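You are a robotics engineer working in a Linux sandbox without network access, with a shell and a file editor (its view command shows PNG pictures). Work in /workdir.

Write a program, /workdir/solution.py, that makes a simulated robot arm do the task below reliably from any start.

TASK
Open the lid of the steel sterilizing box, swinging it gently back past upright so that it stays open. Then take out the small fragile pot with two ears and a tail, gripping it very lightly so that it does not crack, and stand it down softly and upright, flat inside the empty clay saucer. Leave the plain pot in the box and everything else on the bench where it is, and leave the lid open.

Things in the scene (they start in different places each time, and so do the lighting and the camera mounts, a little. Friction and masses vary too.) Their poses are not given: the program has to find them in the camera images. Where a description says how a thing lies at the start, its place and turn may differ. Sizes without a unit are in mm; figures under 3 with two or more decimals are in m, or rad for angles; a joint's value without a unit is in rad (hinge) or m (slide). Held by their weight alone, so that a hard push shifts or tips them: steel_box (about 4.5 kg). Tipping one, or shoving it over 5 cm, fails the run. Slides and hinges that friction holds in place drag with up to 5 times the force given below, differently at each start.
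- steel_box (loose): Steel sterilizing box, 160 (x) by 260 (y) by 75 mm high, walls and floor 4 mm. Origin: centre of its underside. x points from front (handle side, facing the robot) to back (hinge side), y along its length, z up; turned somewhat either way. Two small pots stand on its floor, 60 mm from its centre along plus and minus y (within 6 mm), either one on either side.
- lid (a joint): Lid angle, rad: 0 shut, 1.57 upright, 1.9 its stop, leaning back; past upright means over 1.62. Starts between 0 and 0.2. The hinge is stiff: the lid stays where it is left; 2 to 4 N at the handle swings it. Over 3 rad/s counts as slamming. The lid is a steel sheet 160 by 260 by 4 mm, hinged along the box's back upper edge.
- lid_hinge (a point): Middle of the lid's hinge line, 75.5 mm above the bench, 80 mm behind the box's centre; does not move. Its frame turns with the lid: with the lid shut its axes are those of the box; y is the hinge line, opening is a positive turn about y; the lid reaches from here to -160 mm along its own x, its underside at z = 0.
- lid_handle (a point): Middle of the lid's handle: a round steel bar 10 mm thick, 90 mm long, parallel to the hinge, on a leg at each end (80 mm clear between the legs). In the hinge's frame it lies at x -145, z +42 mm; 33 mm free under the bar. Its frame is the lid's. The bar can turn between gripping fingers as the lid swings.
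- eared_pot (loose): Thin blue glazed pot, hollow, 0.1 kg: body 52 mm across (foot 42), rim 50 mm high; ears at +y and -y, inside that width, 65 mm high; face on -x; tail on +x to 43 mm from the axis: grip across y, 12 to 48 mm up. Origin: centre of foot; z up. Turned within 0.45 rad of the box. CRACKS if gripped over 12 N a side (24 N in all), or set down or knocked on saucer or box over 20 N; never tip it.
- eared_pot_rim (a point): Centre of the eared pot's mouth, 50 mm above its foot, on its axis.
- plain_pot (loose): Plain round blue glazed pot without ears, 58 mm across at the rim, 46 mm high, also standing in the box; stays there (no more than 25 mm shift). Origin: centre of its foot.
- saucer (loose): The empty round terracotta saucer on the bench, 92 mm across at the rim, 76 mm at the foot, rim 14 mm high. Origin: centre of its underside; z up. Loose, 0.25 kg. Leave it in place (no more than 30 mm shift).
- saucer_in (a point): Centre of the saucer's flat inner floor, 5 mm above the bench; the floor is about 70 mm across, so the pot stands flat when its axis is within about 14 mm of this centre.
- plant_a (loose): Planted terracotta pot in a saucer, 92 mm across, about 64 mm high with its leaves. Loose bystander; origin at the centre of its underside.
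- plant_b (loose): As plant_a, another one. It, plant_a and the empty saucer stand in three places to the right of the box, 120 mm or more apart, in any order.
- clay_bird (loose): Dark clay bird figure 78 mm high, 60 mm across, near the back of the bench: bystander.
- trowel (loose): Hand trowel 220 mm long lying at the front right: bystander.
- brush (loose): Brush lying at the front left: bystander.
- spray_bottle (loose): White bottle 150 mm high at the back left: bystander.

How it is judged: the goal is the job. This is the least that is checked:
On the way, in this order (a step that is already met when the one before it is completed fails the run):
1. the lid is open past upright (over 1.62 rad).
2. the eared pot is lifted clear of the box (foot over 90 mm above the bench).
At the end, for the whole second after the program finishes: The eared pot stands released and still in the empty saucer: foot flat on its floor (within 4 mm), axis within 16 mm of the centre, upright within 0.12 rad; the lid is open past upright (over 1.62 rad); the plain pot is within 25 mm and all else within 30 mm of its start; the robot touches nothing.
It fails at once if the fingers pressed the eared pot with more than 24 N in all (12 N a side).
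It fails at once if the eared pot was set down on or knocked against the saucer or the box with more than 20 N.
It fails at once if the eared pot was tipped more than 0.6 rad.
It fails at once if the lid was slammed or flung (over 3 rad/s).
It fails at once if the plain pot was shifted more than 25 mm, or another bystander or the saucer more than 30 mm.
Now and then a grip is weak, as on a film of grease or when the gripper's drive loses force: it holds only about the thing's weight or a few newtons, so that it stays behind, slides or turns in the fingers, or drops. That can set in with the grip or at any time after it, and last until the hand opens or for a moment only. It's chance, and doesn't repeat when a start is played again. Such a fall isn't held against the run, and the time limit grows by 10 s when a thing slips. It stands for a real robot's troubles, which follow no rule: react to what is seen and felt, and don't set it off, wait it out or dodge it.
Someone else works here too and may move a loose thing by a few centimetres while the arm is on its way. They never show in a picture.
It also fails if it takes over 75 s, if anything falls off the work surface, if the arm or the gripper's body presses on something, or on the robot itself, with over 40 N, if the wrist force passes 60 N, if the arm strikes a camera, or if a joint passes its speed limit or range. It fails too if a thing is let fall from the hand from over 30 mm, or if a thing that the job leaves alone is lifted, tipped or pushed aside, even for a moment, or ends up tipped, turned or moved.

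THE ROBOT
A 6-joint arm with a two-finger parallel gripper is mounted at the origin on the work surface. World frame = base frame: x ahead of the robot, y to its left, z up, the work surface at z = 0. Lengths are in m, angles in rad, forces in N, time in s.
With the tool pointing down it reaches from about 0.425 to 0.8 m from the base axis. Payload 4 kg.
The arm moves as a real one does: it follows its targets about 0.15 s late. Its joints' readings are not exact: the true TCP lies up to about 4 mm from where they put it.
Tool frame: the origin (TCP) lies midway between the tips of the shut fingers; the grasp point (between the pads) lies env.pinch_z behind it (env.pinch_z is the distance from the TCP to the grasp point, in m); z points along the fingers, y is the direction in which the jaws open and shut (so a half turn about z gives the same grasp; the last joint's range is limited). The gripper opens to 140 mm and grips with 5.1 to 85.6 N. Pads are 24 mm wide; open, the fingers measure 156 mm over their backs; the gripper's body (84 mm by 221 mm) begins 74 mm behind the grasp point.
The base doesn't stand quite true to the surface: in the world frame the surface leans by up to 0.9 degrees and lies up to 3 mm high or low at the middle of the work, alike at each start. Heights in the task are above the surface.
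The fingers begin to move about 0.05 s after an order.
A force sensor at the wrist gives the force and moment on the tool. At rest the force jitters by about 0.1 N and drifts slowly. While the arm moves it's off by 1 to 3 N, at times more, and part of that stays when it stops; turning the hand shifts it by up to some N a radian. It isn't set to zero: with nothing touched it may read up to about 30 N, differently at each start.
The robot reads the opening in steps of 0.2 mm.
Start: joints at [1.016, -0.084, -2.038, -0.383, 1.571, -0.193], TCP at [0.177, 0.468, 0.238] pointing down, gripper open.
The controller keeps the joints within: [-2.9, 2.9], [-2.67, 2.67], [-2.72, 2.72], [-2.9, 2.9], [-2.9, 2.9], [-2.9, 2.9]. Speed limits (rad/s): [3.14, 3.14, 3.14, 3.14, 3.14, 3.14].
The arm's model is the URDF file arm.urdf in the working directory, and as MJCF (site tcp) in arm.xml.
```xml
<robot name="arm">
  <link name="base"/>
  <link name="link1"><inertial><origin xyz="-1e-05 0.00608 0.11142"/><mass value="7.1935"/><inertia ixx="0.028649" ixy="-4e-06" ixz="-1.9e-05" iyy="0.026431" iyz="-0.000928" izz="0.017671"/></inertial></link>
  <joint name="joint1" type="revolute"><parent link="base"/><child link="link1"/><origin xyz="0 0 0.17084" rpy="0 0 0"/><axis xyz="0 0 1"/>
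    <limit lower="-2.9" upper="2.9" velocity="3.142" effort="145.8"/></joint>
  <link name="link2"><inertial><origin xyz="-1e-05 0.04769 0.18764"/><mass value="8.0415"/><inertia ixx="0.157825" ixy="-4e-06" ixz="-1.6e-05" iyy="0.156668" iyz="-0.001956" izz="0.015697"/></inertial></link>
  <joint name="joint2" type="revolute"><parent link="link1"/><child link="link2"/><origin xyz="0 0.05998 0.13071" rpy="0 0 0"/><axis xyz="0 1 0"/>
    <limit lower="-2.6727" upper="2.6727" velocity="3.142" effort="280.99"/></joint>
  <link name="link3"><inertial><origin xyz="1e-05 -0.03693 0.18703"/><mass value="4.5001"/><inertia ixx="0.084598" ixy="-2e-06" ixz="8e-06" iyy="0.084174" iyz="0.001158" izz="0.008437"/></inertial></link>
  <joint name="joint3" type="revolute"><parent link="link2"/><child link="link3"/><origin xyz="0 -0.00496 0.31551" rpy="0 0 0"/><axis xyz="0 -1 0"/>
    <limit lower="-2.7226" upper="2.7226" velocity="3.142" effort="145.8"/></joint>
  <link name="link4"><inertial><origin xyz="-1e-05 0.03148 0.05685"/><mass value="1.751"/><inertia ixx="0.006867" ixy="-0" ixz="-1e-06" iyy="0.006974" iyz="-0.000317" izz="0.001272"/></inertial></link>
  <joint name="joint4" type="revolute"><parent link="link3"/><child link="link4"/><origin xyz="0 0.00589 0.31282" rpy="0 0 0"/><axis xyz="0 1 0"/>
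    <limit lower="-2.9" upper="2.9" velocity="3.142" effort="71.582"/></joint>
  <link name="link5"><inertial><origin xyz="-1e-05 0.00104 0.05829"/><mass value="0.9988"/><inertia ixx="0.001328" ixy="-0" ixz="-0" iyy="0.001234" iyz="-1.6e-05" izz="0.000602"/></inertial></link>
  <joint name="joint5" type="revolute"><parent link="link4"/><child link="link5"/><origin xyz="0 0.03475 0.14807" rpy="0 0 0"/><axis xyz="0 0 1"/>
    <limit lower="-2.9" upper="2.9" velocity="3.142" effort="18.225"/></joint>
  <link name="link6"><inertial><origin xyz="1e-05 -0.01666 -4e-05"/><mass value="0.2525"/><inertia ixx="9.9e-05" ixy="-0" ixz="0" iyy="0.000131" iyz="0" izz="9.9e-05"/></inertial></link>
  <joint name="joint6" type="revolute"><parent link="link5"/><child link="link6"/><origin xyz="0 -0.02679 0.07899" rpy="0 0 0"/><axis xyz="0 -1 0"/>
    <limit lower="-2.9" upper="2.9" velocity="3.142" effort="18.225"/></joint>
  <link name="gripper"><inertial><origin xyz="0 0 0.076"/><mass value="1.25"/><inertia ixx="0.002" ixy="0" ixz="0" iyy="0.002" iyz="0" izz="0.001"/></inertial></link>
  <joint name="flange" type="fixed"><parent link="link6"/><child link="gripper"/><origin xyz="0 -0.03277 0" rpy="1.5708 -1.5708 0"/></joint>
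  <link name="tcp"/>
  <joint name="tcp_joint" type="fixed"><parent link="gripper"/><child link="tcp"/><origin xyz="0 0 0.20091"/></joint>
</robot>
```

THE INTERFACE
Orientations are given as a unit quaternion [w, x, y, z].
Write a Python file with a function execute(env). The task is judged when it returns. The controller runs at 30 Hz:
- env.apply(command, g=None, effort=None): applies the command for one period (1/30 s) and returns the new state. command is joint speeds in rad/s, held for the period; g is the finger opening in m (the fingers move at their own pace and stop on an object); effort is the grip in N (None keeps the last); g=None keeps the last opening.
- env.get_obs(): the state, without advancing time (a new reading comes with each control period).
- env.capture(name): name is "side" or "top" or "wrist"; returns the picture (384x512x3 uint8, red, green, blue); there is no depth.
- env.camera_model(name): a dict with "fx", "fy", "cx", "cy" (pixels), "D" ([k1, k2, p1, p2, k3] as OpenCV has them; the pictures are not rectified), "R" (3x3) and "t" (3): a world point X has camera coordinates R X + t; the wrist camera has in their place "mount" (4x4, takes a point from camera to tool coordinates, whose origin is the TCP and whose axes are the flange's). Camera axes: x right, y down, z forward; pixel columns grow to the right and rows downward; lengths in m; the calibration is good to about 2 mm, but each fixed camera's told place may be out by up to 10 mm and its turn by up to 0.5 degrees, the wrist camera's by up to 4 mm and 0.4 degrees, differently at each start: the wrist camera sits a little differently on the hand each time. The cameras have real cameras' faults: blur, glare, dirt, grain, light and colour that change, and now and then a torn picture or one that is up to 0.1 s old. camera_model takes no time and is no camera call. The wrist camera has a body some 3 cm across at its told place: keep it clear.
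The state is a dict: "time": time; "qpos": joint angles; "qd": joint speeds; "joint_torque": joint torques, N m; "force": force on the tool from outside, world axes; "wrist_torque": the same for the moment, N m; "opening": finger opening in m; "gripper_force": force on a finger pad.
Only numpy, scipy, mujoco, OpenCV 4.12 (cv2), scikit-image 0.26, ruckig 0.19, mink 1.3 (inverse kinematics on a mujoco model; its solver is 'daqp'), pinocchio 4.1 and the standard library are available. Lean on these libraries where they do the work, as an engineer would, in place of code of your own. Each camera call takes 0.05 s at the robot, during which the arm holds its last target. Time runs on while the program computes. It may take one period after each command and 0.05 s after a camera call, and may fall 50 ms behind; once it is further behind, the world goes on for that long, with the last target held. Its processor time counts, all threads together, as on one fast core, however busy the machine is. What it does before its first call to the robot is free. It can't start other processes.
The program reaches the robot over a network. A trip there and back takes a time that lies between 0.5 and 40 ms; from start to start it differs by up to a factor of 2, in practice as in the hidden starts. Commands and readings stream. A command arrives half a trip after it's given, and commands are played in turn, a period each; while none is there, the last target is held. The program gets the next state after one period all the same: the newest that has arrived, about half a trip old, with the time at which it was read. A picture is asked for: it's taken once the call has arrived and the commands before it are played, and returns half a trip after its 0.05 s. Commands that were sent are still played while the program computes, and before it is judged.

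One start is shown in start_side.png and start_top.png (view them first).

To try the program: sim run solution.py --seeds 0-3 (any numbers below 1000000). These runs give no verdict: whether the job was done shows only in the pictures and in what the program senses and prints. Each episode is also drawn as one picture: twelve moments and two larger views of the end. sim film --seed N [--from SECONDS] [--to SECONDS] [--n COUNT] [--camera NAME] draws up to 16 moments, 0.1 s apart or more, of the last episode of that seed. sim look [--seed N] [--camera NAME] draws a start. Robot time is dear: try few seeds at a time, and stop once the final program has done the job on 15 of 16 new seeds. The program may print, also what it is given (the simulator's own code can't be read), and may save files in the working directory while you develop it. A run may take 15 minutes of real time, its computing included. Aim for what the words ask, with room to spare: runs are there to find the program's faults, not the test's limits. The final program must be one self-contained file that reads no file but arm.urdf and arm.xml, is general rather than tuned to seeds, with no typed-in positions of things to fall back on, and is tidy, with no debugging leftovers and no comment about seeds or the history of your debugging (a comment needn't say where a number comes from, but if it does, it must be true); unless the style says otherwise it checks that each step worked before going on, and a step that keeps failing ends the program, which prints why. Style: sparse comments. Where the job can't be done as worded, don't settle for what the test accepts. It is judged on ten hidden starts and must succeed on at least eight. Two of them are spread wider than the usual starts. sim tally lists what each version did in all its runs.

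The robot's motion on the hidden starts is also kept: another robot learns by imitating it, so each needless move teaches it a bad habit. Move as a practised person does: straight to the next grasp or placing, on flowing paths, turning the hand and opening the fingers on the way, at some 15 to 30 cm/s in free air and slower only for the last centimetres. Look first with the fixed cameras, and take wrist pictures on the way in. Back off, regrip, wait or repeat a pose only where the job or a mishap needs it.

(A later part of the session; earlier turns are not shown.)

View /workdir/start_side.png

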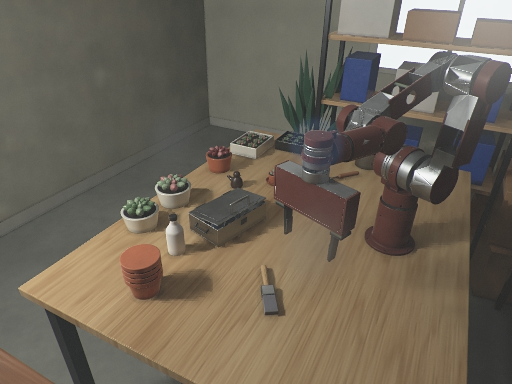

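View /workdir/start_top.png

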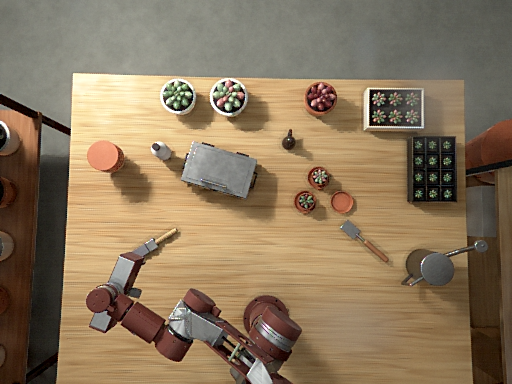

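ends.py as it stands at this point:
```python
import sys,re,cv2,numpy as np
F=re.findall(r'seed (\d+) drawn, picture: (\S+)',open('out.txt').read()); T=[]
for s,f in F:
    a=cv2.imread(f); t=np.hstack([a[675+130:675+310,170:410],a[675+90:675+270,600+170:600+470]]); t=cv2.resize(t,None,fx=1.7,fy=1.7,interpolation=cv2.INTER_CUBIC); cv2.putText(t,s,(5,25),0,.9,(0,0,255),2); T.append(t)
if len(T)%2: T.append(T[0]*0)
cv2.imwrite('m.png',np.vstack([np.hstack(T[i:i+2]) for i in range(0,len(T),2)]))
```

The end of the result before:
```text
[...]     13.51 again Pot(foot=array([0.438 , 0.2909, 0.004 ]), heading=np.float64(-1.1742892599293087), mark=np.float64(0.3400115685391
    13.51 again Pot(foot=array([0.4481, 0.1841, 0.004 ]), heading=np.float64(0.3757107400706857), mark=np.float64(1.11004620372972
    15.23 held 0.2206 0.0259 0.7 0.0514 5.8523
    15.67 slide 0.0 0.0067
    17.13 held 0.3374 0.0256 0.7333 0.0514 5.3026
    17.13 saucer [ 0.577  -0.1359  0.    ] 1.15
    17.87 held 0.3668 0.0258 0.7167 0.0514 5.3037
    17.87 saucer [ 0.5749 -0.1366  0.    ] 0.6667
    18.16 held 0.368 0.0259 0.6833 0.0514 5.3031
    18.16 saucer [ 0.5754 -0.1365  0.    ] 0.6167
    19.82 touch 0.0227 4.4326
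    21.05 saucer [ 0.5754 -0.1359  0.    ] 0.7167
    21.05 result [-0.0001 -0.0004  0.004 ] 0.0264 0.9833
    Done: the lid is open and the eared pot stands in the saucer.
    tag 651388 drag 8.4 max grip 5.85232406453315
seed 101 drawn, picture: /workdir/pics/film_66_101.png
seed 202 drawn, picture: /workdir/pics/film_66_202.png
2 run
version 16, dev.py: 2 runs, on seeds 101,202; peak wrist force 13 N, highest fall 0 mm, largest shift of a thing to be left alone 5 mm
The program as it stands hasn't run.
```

```bash
cd /workdir && grep -E " box |seed" out.txt | cut -c1-120; python build.py; sim run solution.py --seeds 300-307 > out.txt; grep -v -E "drawn|printed" out.txt | cut -c1-200; sim tally | tail -1; python ends.py
```

View /workdir/m.png

```text
seed 101: ran (22.77 s, 0.06 s of it while the program computed)
    1.72 box [0.5678 0.1546 0.0002 0.4779 0.0271] 0.7606
    2.42 box [0.5675 0.152  0.0018 0.4779 0.0449] 0.8438
    3.27 box [0.5679 0.1518 0.0022 0.4811 0.0392] 0.8421
    8.90 open box [0.5704 0.1517 0.0009 0.4883 1.7684] 0.7547
seed 202: ran (22.41 s, 0.05 s of it while the program computed)
    1.07 box [ 0.4443  0.2384  0.0014  0.1052 -0.0185] 0.7922
    1.77 box [ 0.4522  0.2288 -0.0027  0.1206 -0.0134] 0.5968
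    2.26 box [ 0.4459  0.2349 -0.0004  0.1113  0.0071] 0.8167
    3.05 box [0.448  0.2161 0.0007 0.1125 0.0062] 0.9038
    3.05 box [0.4458 0.2347 0.0002 0.1112 0.0111] 0.8421
    8.60 open box [0.4475 0.2365 0.0048 0.1173 1.7878] 0.7387
seed 101 drawn, picture: /workdir/pics/film_66_101.png
seed 202 drawn, picture: /workdir/pics/film_66_202.png
seed 300: ran (17.86 s)
  peaks (forces smoothed over 0.04 s; joint_speed as a share of its limit): {'wrist_N': 21.43, 'joint_speed': 0.54}
    Done: the lid is open and the eared pot stands in the saucer.
seed 301: ran (18.05 s)
  peaks (forces smoothed over 0.04 s; joint_speed as a share of its limit): {'wrist_N': 13.27, 'joint_speed': 0.55}
    Done: the lid is open and the eared pot stands in the saucer.
seed 302: ran (17.71 s)
  peaks (forces smoothed over 0.04 s; joint_speed as a share of its limit): {'wrist_N': 16.76, 'joint_speed': 0.57}
    Done: the lid is open and the eared pot stands in the saucer.
seed 303: ran (25.02 s)
  peaks (forces smoothed over 0.04 s; joint_speed as a share of its limit): {'wrist_N': 19.2, 'joint_speed': 0.4}
    12.6 s: the pot slides in the fingers
    Done: the lid is open and the eared pot stands in the saucer.
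seed 304: ran (18.8 s)
  peaks (forces smoothed over 0.04 s; joint_speed as a share of its limit): {'wrist_N': 12.81, 'joint_speed': 0.66}
    Done: the lid is open and the eared pot stands in the saucer.
seed 305: ran (17.55 s)
  peaks (forces smoothed over 0.04 s; joint_speed as a share of its limit): {'wrist_N': 18.73, 'joint_speed': 0.57}
    Done: the lid is open and the eared pot stands in the saucer.
seed 306: ran (18.11 s)
  peaks (forces smoothed over 0.04 s; joint_speed as a share of its limit): {'wrist_N': 16.08, 'joint_speed': 0.55}
    Done: the lid is open and the eared pot stands in the saucer.
seed 307: ran (17.46 s)
  peaks (forces smoothed over 0.04 s; joint_speed as a share of its limit): {'wrist_N': 19.06, 'joint_speed': 0.53}
    Done: the lid is open and the eared pot stands in the saucer.
8 run
version 17, solution.py as it stands: 8 runs, on seeds 300-307; peak wrist force 21 N, highest fall 0 mm, largest shift of a thing to be left alone 4 mm
```

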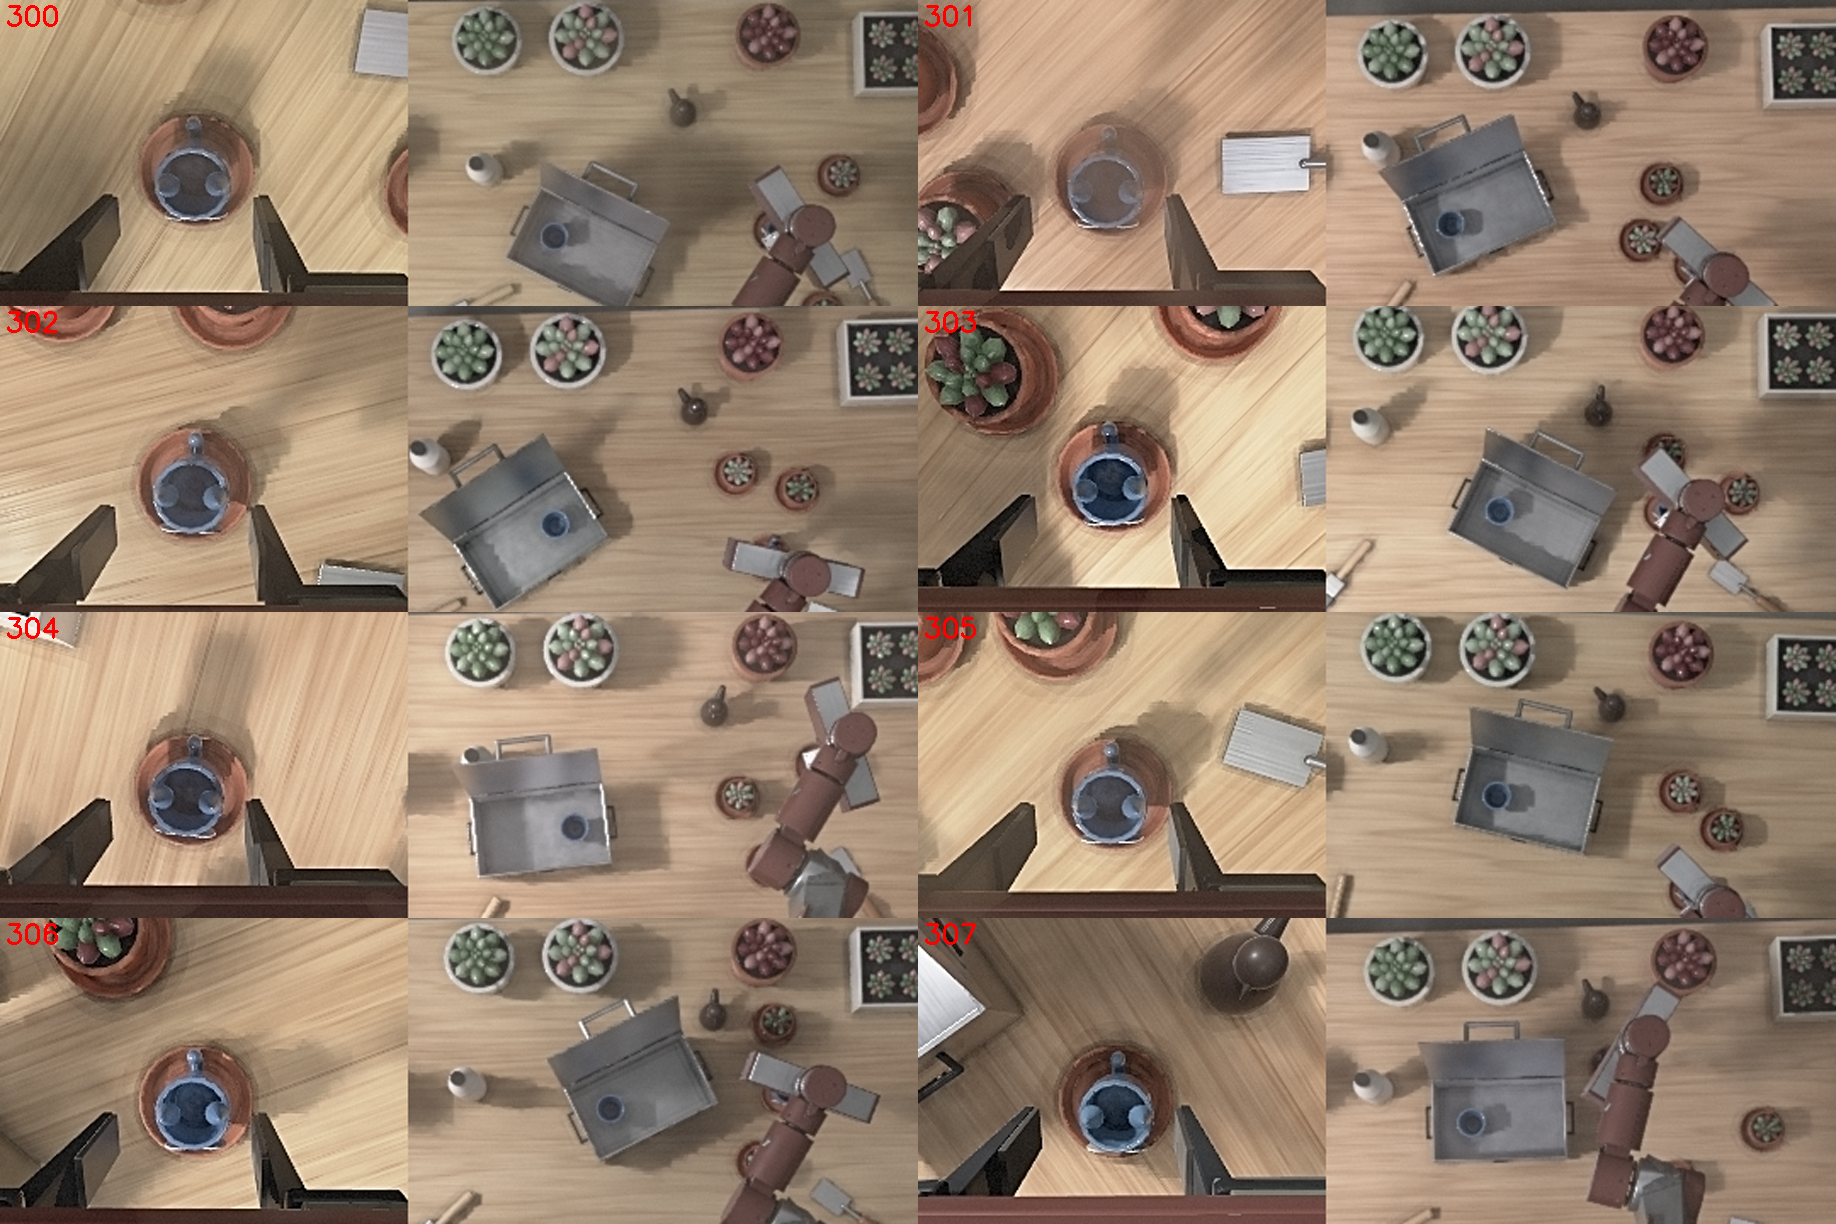

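```bash
cd /workdir && P=$(sim film --seed 303 --from 10.2 --to 14.7 --n 16 --camera wrist | sed 's/picture: //'); cp $P p.png; sim run solution.py --seeds 308-315 > out.txt; grep -v -E "drawn|printed" out.txt | cut -c1-200; sim tally | tail -1; python ends.py
```

View /workdir/p.png

View /workdir/m.png

```text
seed 308: ran (18.37 s)
  peaks (forces smoothed over 0.04 s; joint_speed as a share of its limit): {'wrist_N': 14.34, 'joint_speed': 0.65}
    Done: the lid is open and the eared pot stands in the saucer.
seed 309: ran (18.57 s)
  peaks (forces smoothed over 0.04 s; joint_speed as a share of its limit): {'wrist_N': 18.14, 'joint_speed': 0.63}
    Done: the lid is open and the eared pot stands in the saucer.
seed 310: ran (18.0 s)
  peaks (forces smoothed over 0.04 s; joint_speed as a share of its limit): {'wrist_N': 16.88, 'joint_speed': 0.62}
    Done: the lid is open and the eared pot stands in the saucer.
seed 311: ran (20.37 s)
  peaks (forces smoothed over 0.04 s; joint_speed as a share of its limit): {'wrist_N': 14.96, 'joint_speed': 0.68}
    Done: the lid is open and the eared pot stands in the saucer.
seed 312: ran (17.28 s)
  peaks (forces smoothed over 0.04 s; joint_speed as a share of its limit): {'wrist_N': 19.55, 'joint_speed': 0.57}
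    Done: the lid is open and the eared pot stands in the saucer.
seed 313: ran (18.35 s)
  peaks (forces smoothed over 0.04 s; joint_speed as a share of its limit): {'wrist_N': 14.37, 'joint_speed': 0.53}
    Done: the lid is open and the eared pot stands in the saucer.
seed 314: ran (18.79 s)
  peaks (forces smoothed over 0.04 s; joint_speed as a share of its limit): {'wrist_N': 17.86, 'joint_speed': 0.63}
    Done: the lid is open and the eared pot stands in the saucer.
seed 315: ran (18.08 s)
  peaks (forces smoothed over 0.04 s; joint_speed as a share of its limit): {'wrist_N': 17.37, 'joint_speed': 0.61}
    Done: the lid is open and the eared pot stands in the saucer.
8 run
version 17, solution.py as it stands: 16 runs, on seeds 300-315; peak wrist force 21 N, highest fall 0 mm, largest shift of a thing to be left alone 4 mm
```

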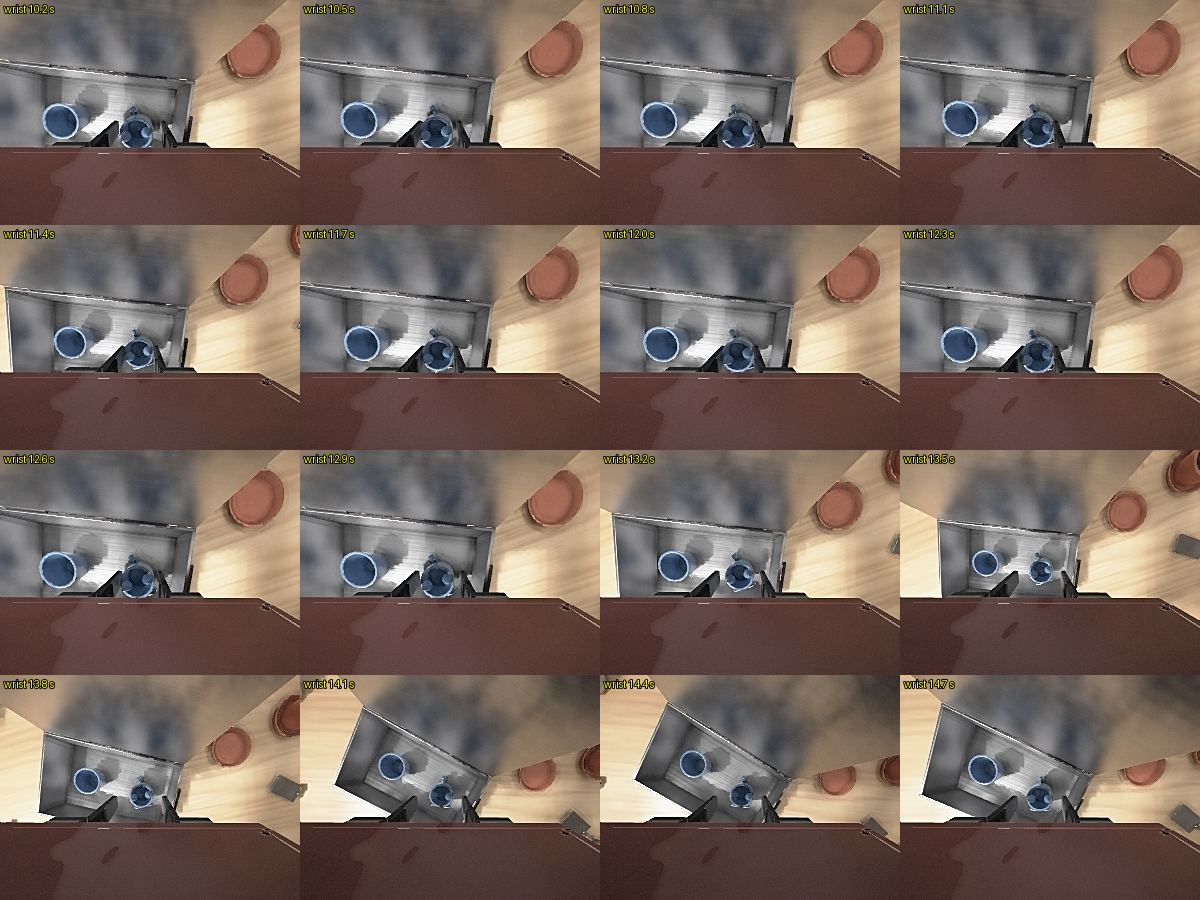

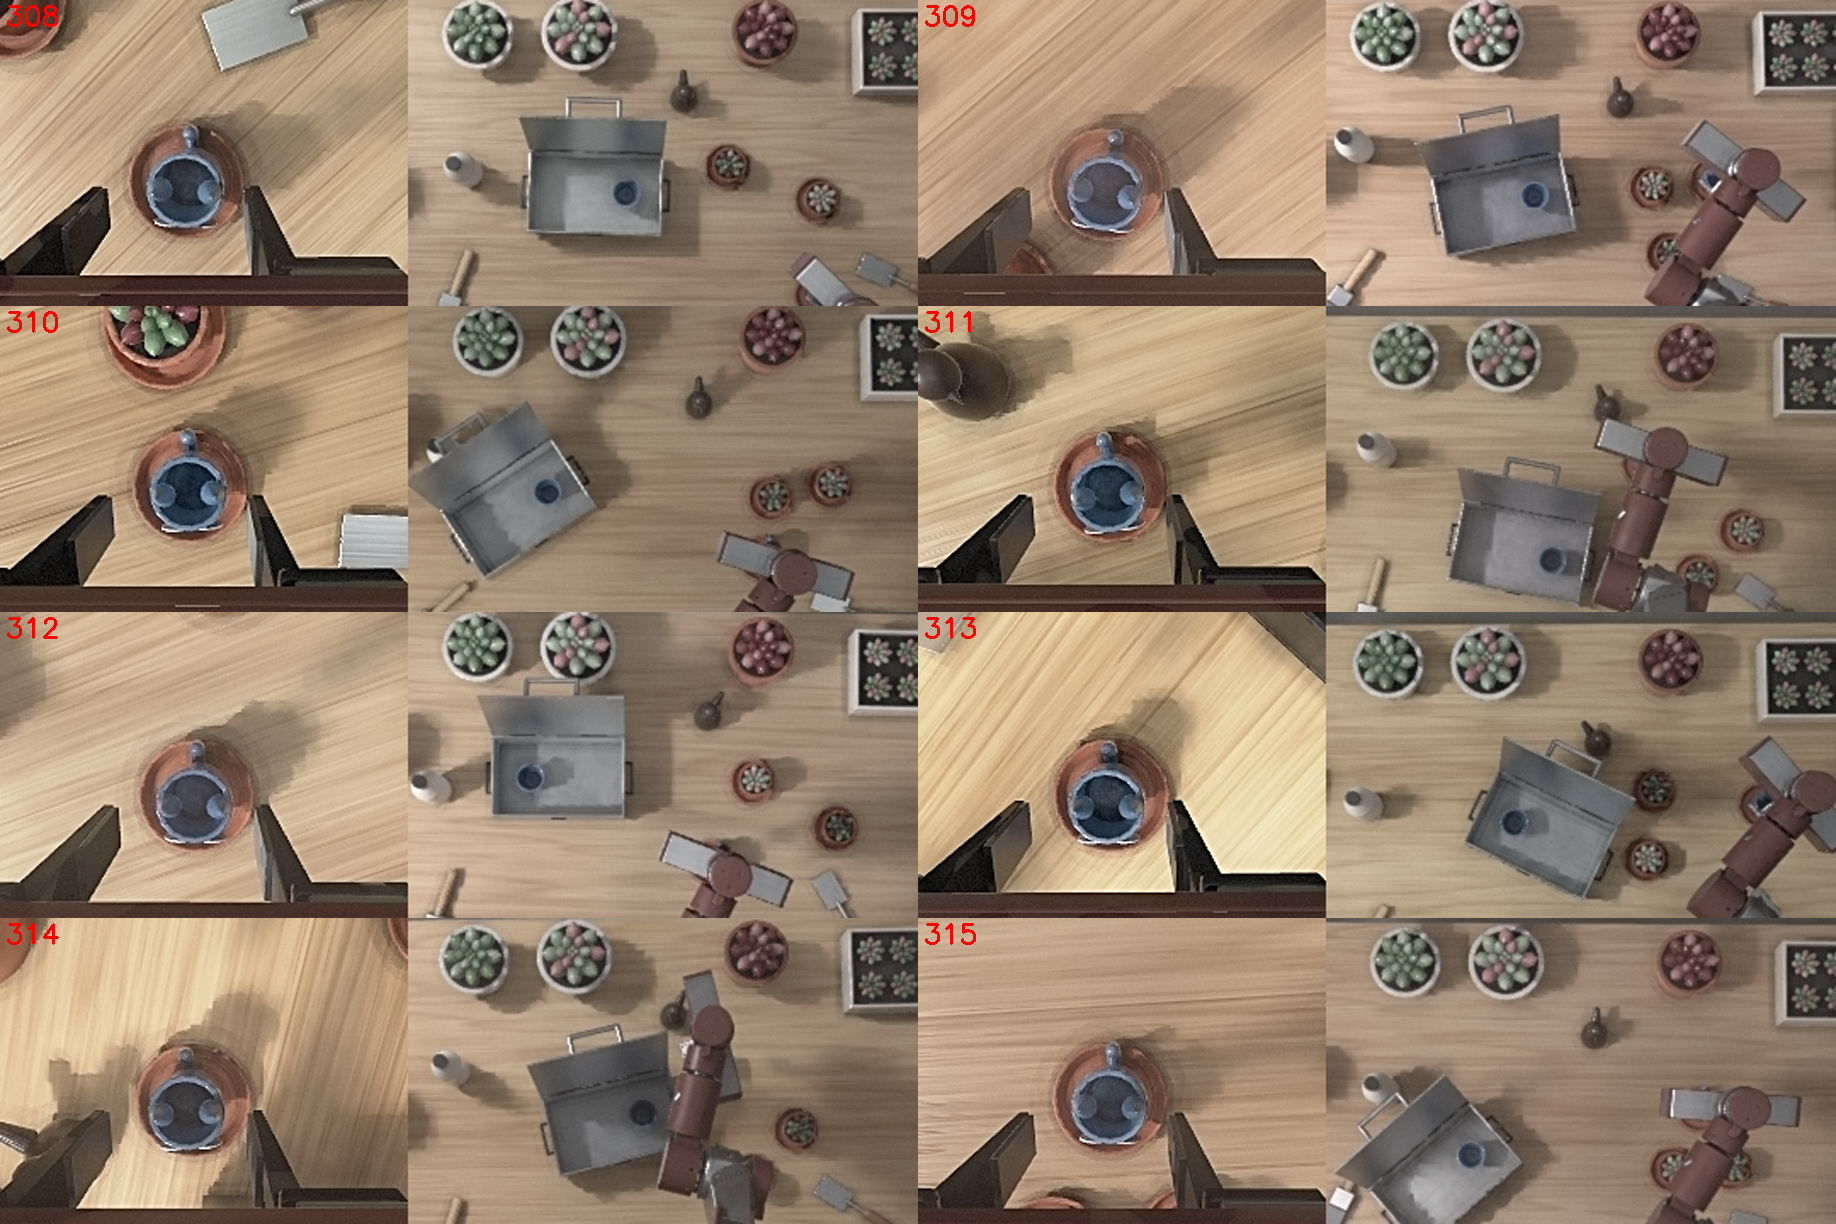

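```bash
cd /workdir && P=$(sim film --seed 314 --from 12.5 --to 19.5 --n 6 --camera top | sed 's/picture: //'); cp $P p.png;  P=$(sim film --seed 314 --from 12.5 --to 19.5 --n 6 --camera side | sed 's/picture: //'); python -c "
import cv2,numpy as np
a=cv2.imread('p.png');b=cv2.imread('$P');cv2.imwrite('p.png',cv2.resize(np.vstack([a,b]),None,fx=1.5,fy=1.5,interpolation=cv2.INTER_CUBIC))"; awk 'length>120' solution.py; grep -nE "dbg|note\(|seed|pickle|open\(" solution.py; for n in $(grep -oP '^\s*def \K\w+' solution.py | sort -u); do [ $(grep -cw $n solution.py) -lt 2 ] && echo unused $n; done; sed -n '/def lift_pot/,/def release_pot/p' solution.py; sim tally | tail -1
```

View /workdir/p.png

```text
unused execute
    def lift_pot(self):
        robot, start = self.robot, self.robot.pose
        before = robot.look(hide_fingers=False)
        self.see_held(before)
        rim = self.held + before.tool[2, :3] * POT_H
        robot.level(self.carry_height(), 0.15)
        robot.until(lambda: robot.pose[2] > start[2] + 0.02)
        after = robot.look(hide_fingers=False)
        if slide_between(before, after, rim) > 0.005:
            robot.halt()
            robot.wait(0.2)
            self.creep_down(start[2] - 0.001)
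            raise Failure("the pot slides in the fingers")

    def aim_at_saucer(self):
        robot = self.robot
        view = robot.look(hide_fingers=False)
        if self.see_held(view):
            robot.effort = POT_GRIP_FIRM
        view.hide_fingers(robot.obs["opening"])
        shift = self.see_saucer(view, self.held_foot())
        self.goal = self.place_pose(self.goal[3])
        robot.travel(self.goal)
        return shift

    def carry_pot(self):
        robot, start, height = self.robot, self.robot.pose, self.carry_height()
        yaw = start[3] + np.arctan2(self.saucer[1], self.saucer[0]) - np.arctan2(start[1], start[0])
        self.goal, _ = self.best_option([(0.3 * abs(turn), self.place_pose(yaw + turn), 0.072)
                                         for turn in np.arange(-2.4, 2.41, 0.3)])
        robot.until(lambda: robot.pose[2] > height - 0.04)
        self.head_for(self.goal, height)
        robot.until(lambda: robot.plane.time_left < 0.8)
        self.aim_at_saucer()
        robot.until(lambda: robot.plane.time_left < 0.35)
        robot.level(self.goal[2] + 0.025, 0.15)
        robot.until(lambda: robot.plane.time_left < DT)
        shift = self.aim_at_saucer()
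        if shift is None or shift > 0.012:
            robot.height.brake()
            robot.until(lambda: robot.plane.time_left < 0.15)
            robot.level(self.goal[2] + 0.025, 0.15)
        robot.until(lambda: robot.pose[2] < self.goal[2] + 0.045)

    def touch_down(self, z):
        """Lower the pot, creeping the last millimetres about z."""
        robot = self.robot
        robot.effort, rest = POT_GRIP, robot.force(12)[2]
        if robot.pose[2] > z + 0.015 and not self.descend(z + 0.01, 0.1, 5, -CREEP):
            robot.wait(0.15)
            if robot.force(3)[2] - rest > 3.5:
                return
        self.creep_down(max(z - 0.015, 0.015))

    def creep_down(self, lowest):
        """Lower the pot slowly until the wrist feels it stand."""
        robot, felt = self.robot, []
        while robot.pose[2] > lowest + 0.0005:
            robot.level(lowest, CREEP)
            robot.step()
            felt.append(robot.force(1)[2])
            rest = np.median(felt[-12:-3]) if len(felt) > 5 else robot.force(12)[2]
            if robot.force()[2] - rest > 1.8:
                robot.halt()
                robot.wait(0.1)
                if robot.force()[2] - rest > 1.3:
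                    return

    def set_down(self):
        robot = self.robot
        for attempts_left in (2, 1, 0):
            confirmed = self.line_up(self.aim_at_saucer, 0.008)
            self.touch_down(self.goal[2])
            if not attempts_left or (confirmed and robot.tool[2, 3] < self.goal[2] + 0.005):
                return
            # Contact came early: the pot may be on the saucer's rim.
            view = robot.look()
            self.see_saucer(view, self.held_foot())
            if np.linalg.norm((self.held_foot() - self.saucer)[:2]) < 0.01:
                return
            self.rise(self.goal[2] + 0.04)

    def release_pot(self):
version 17, solution.py as it stands: 16 runs, on seeds 300-315; peak wrist force 21 N, highest fall 0 mm, largest shift of a thing to be left alone 4 mm
```

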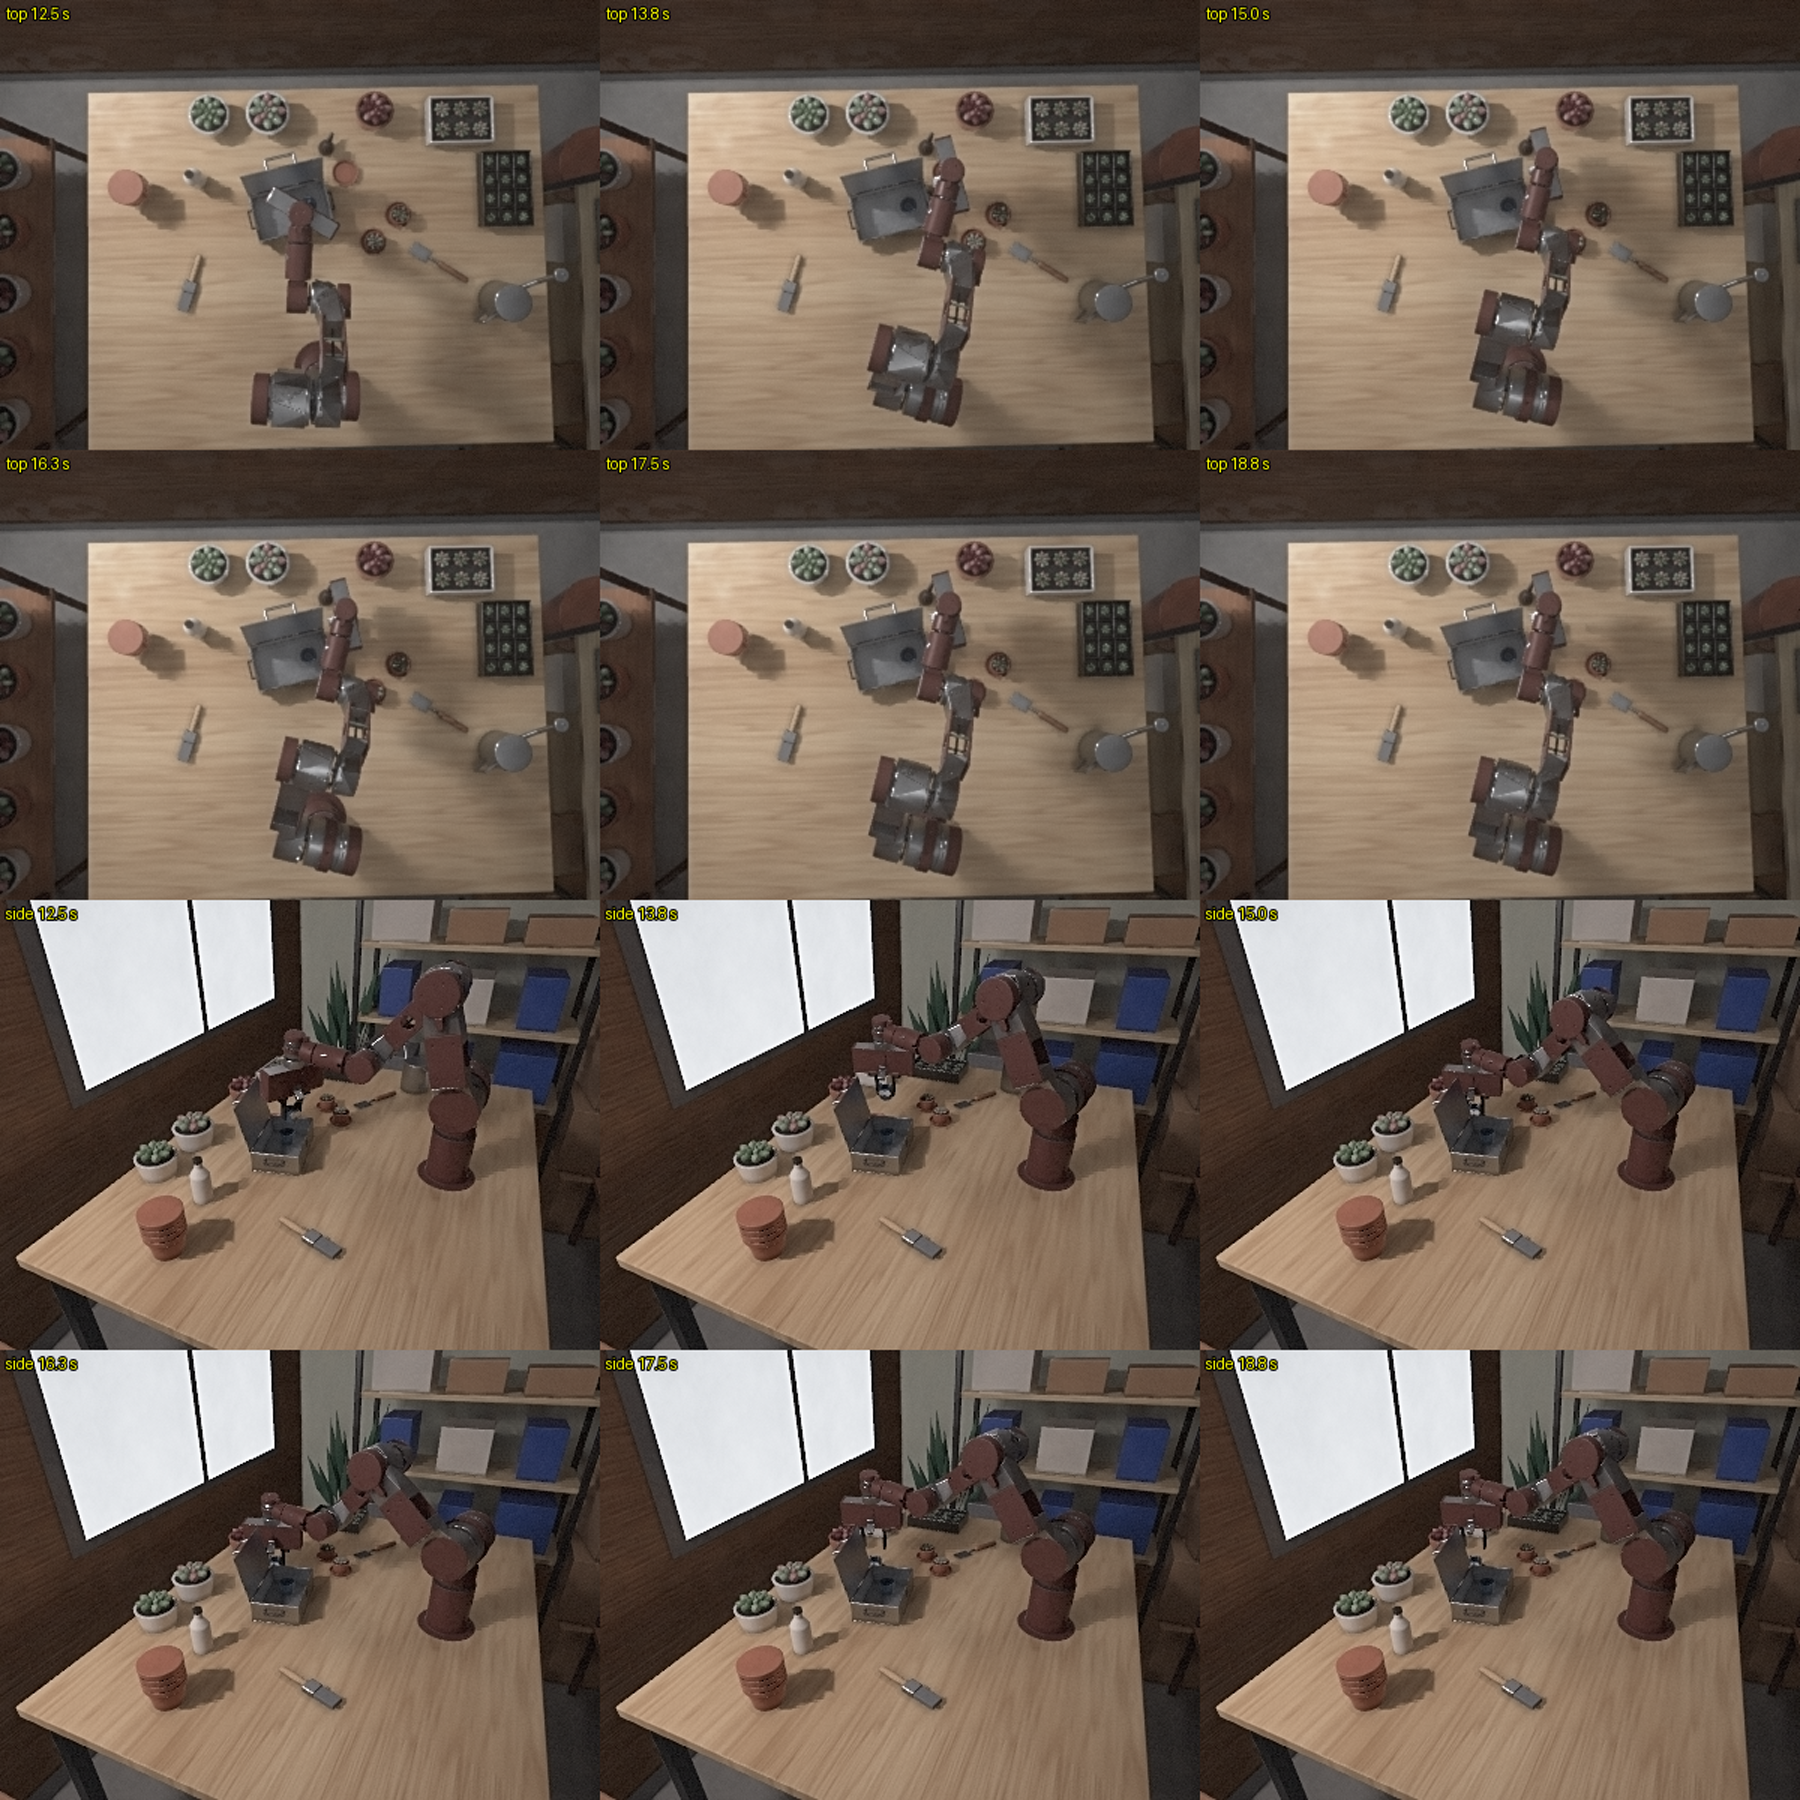

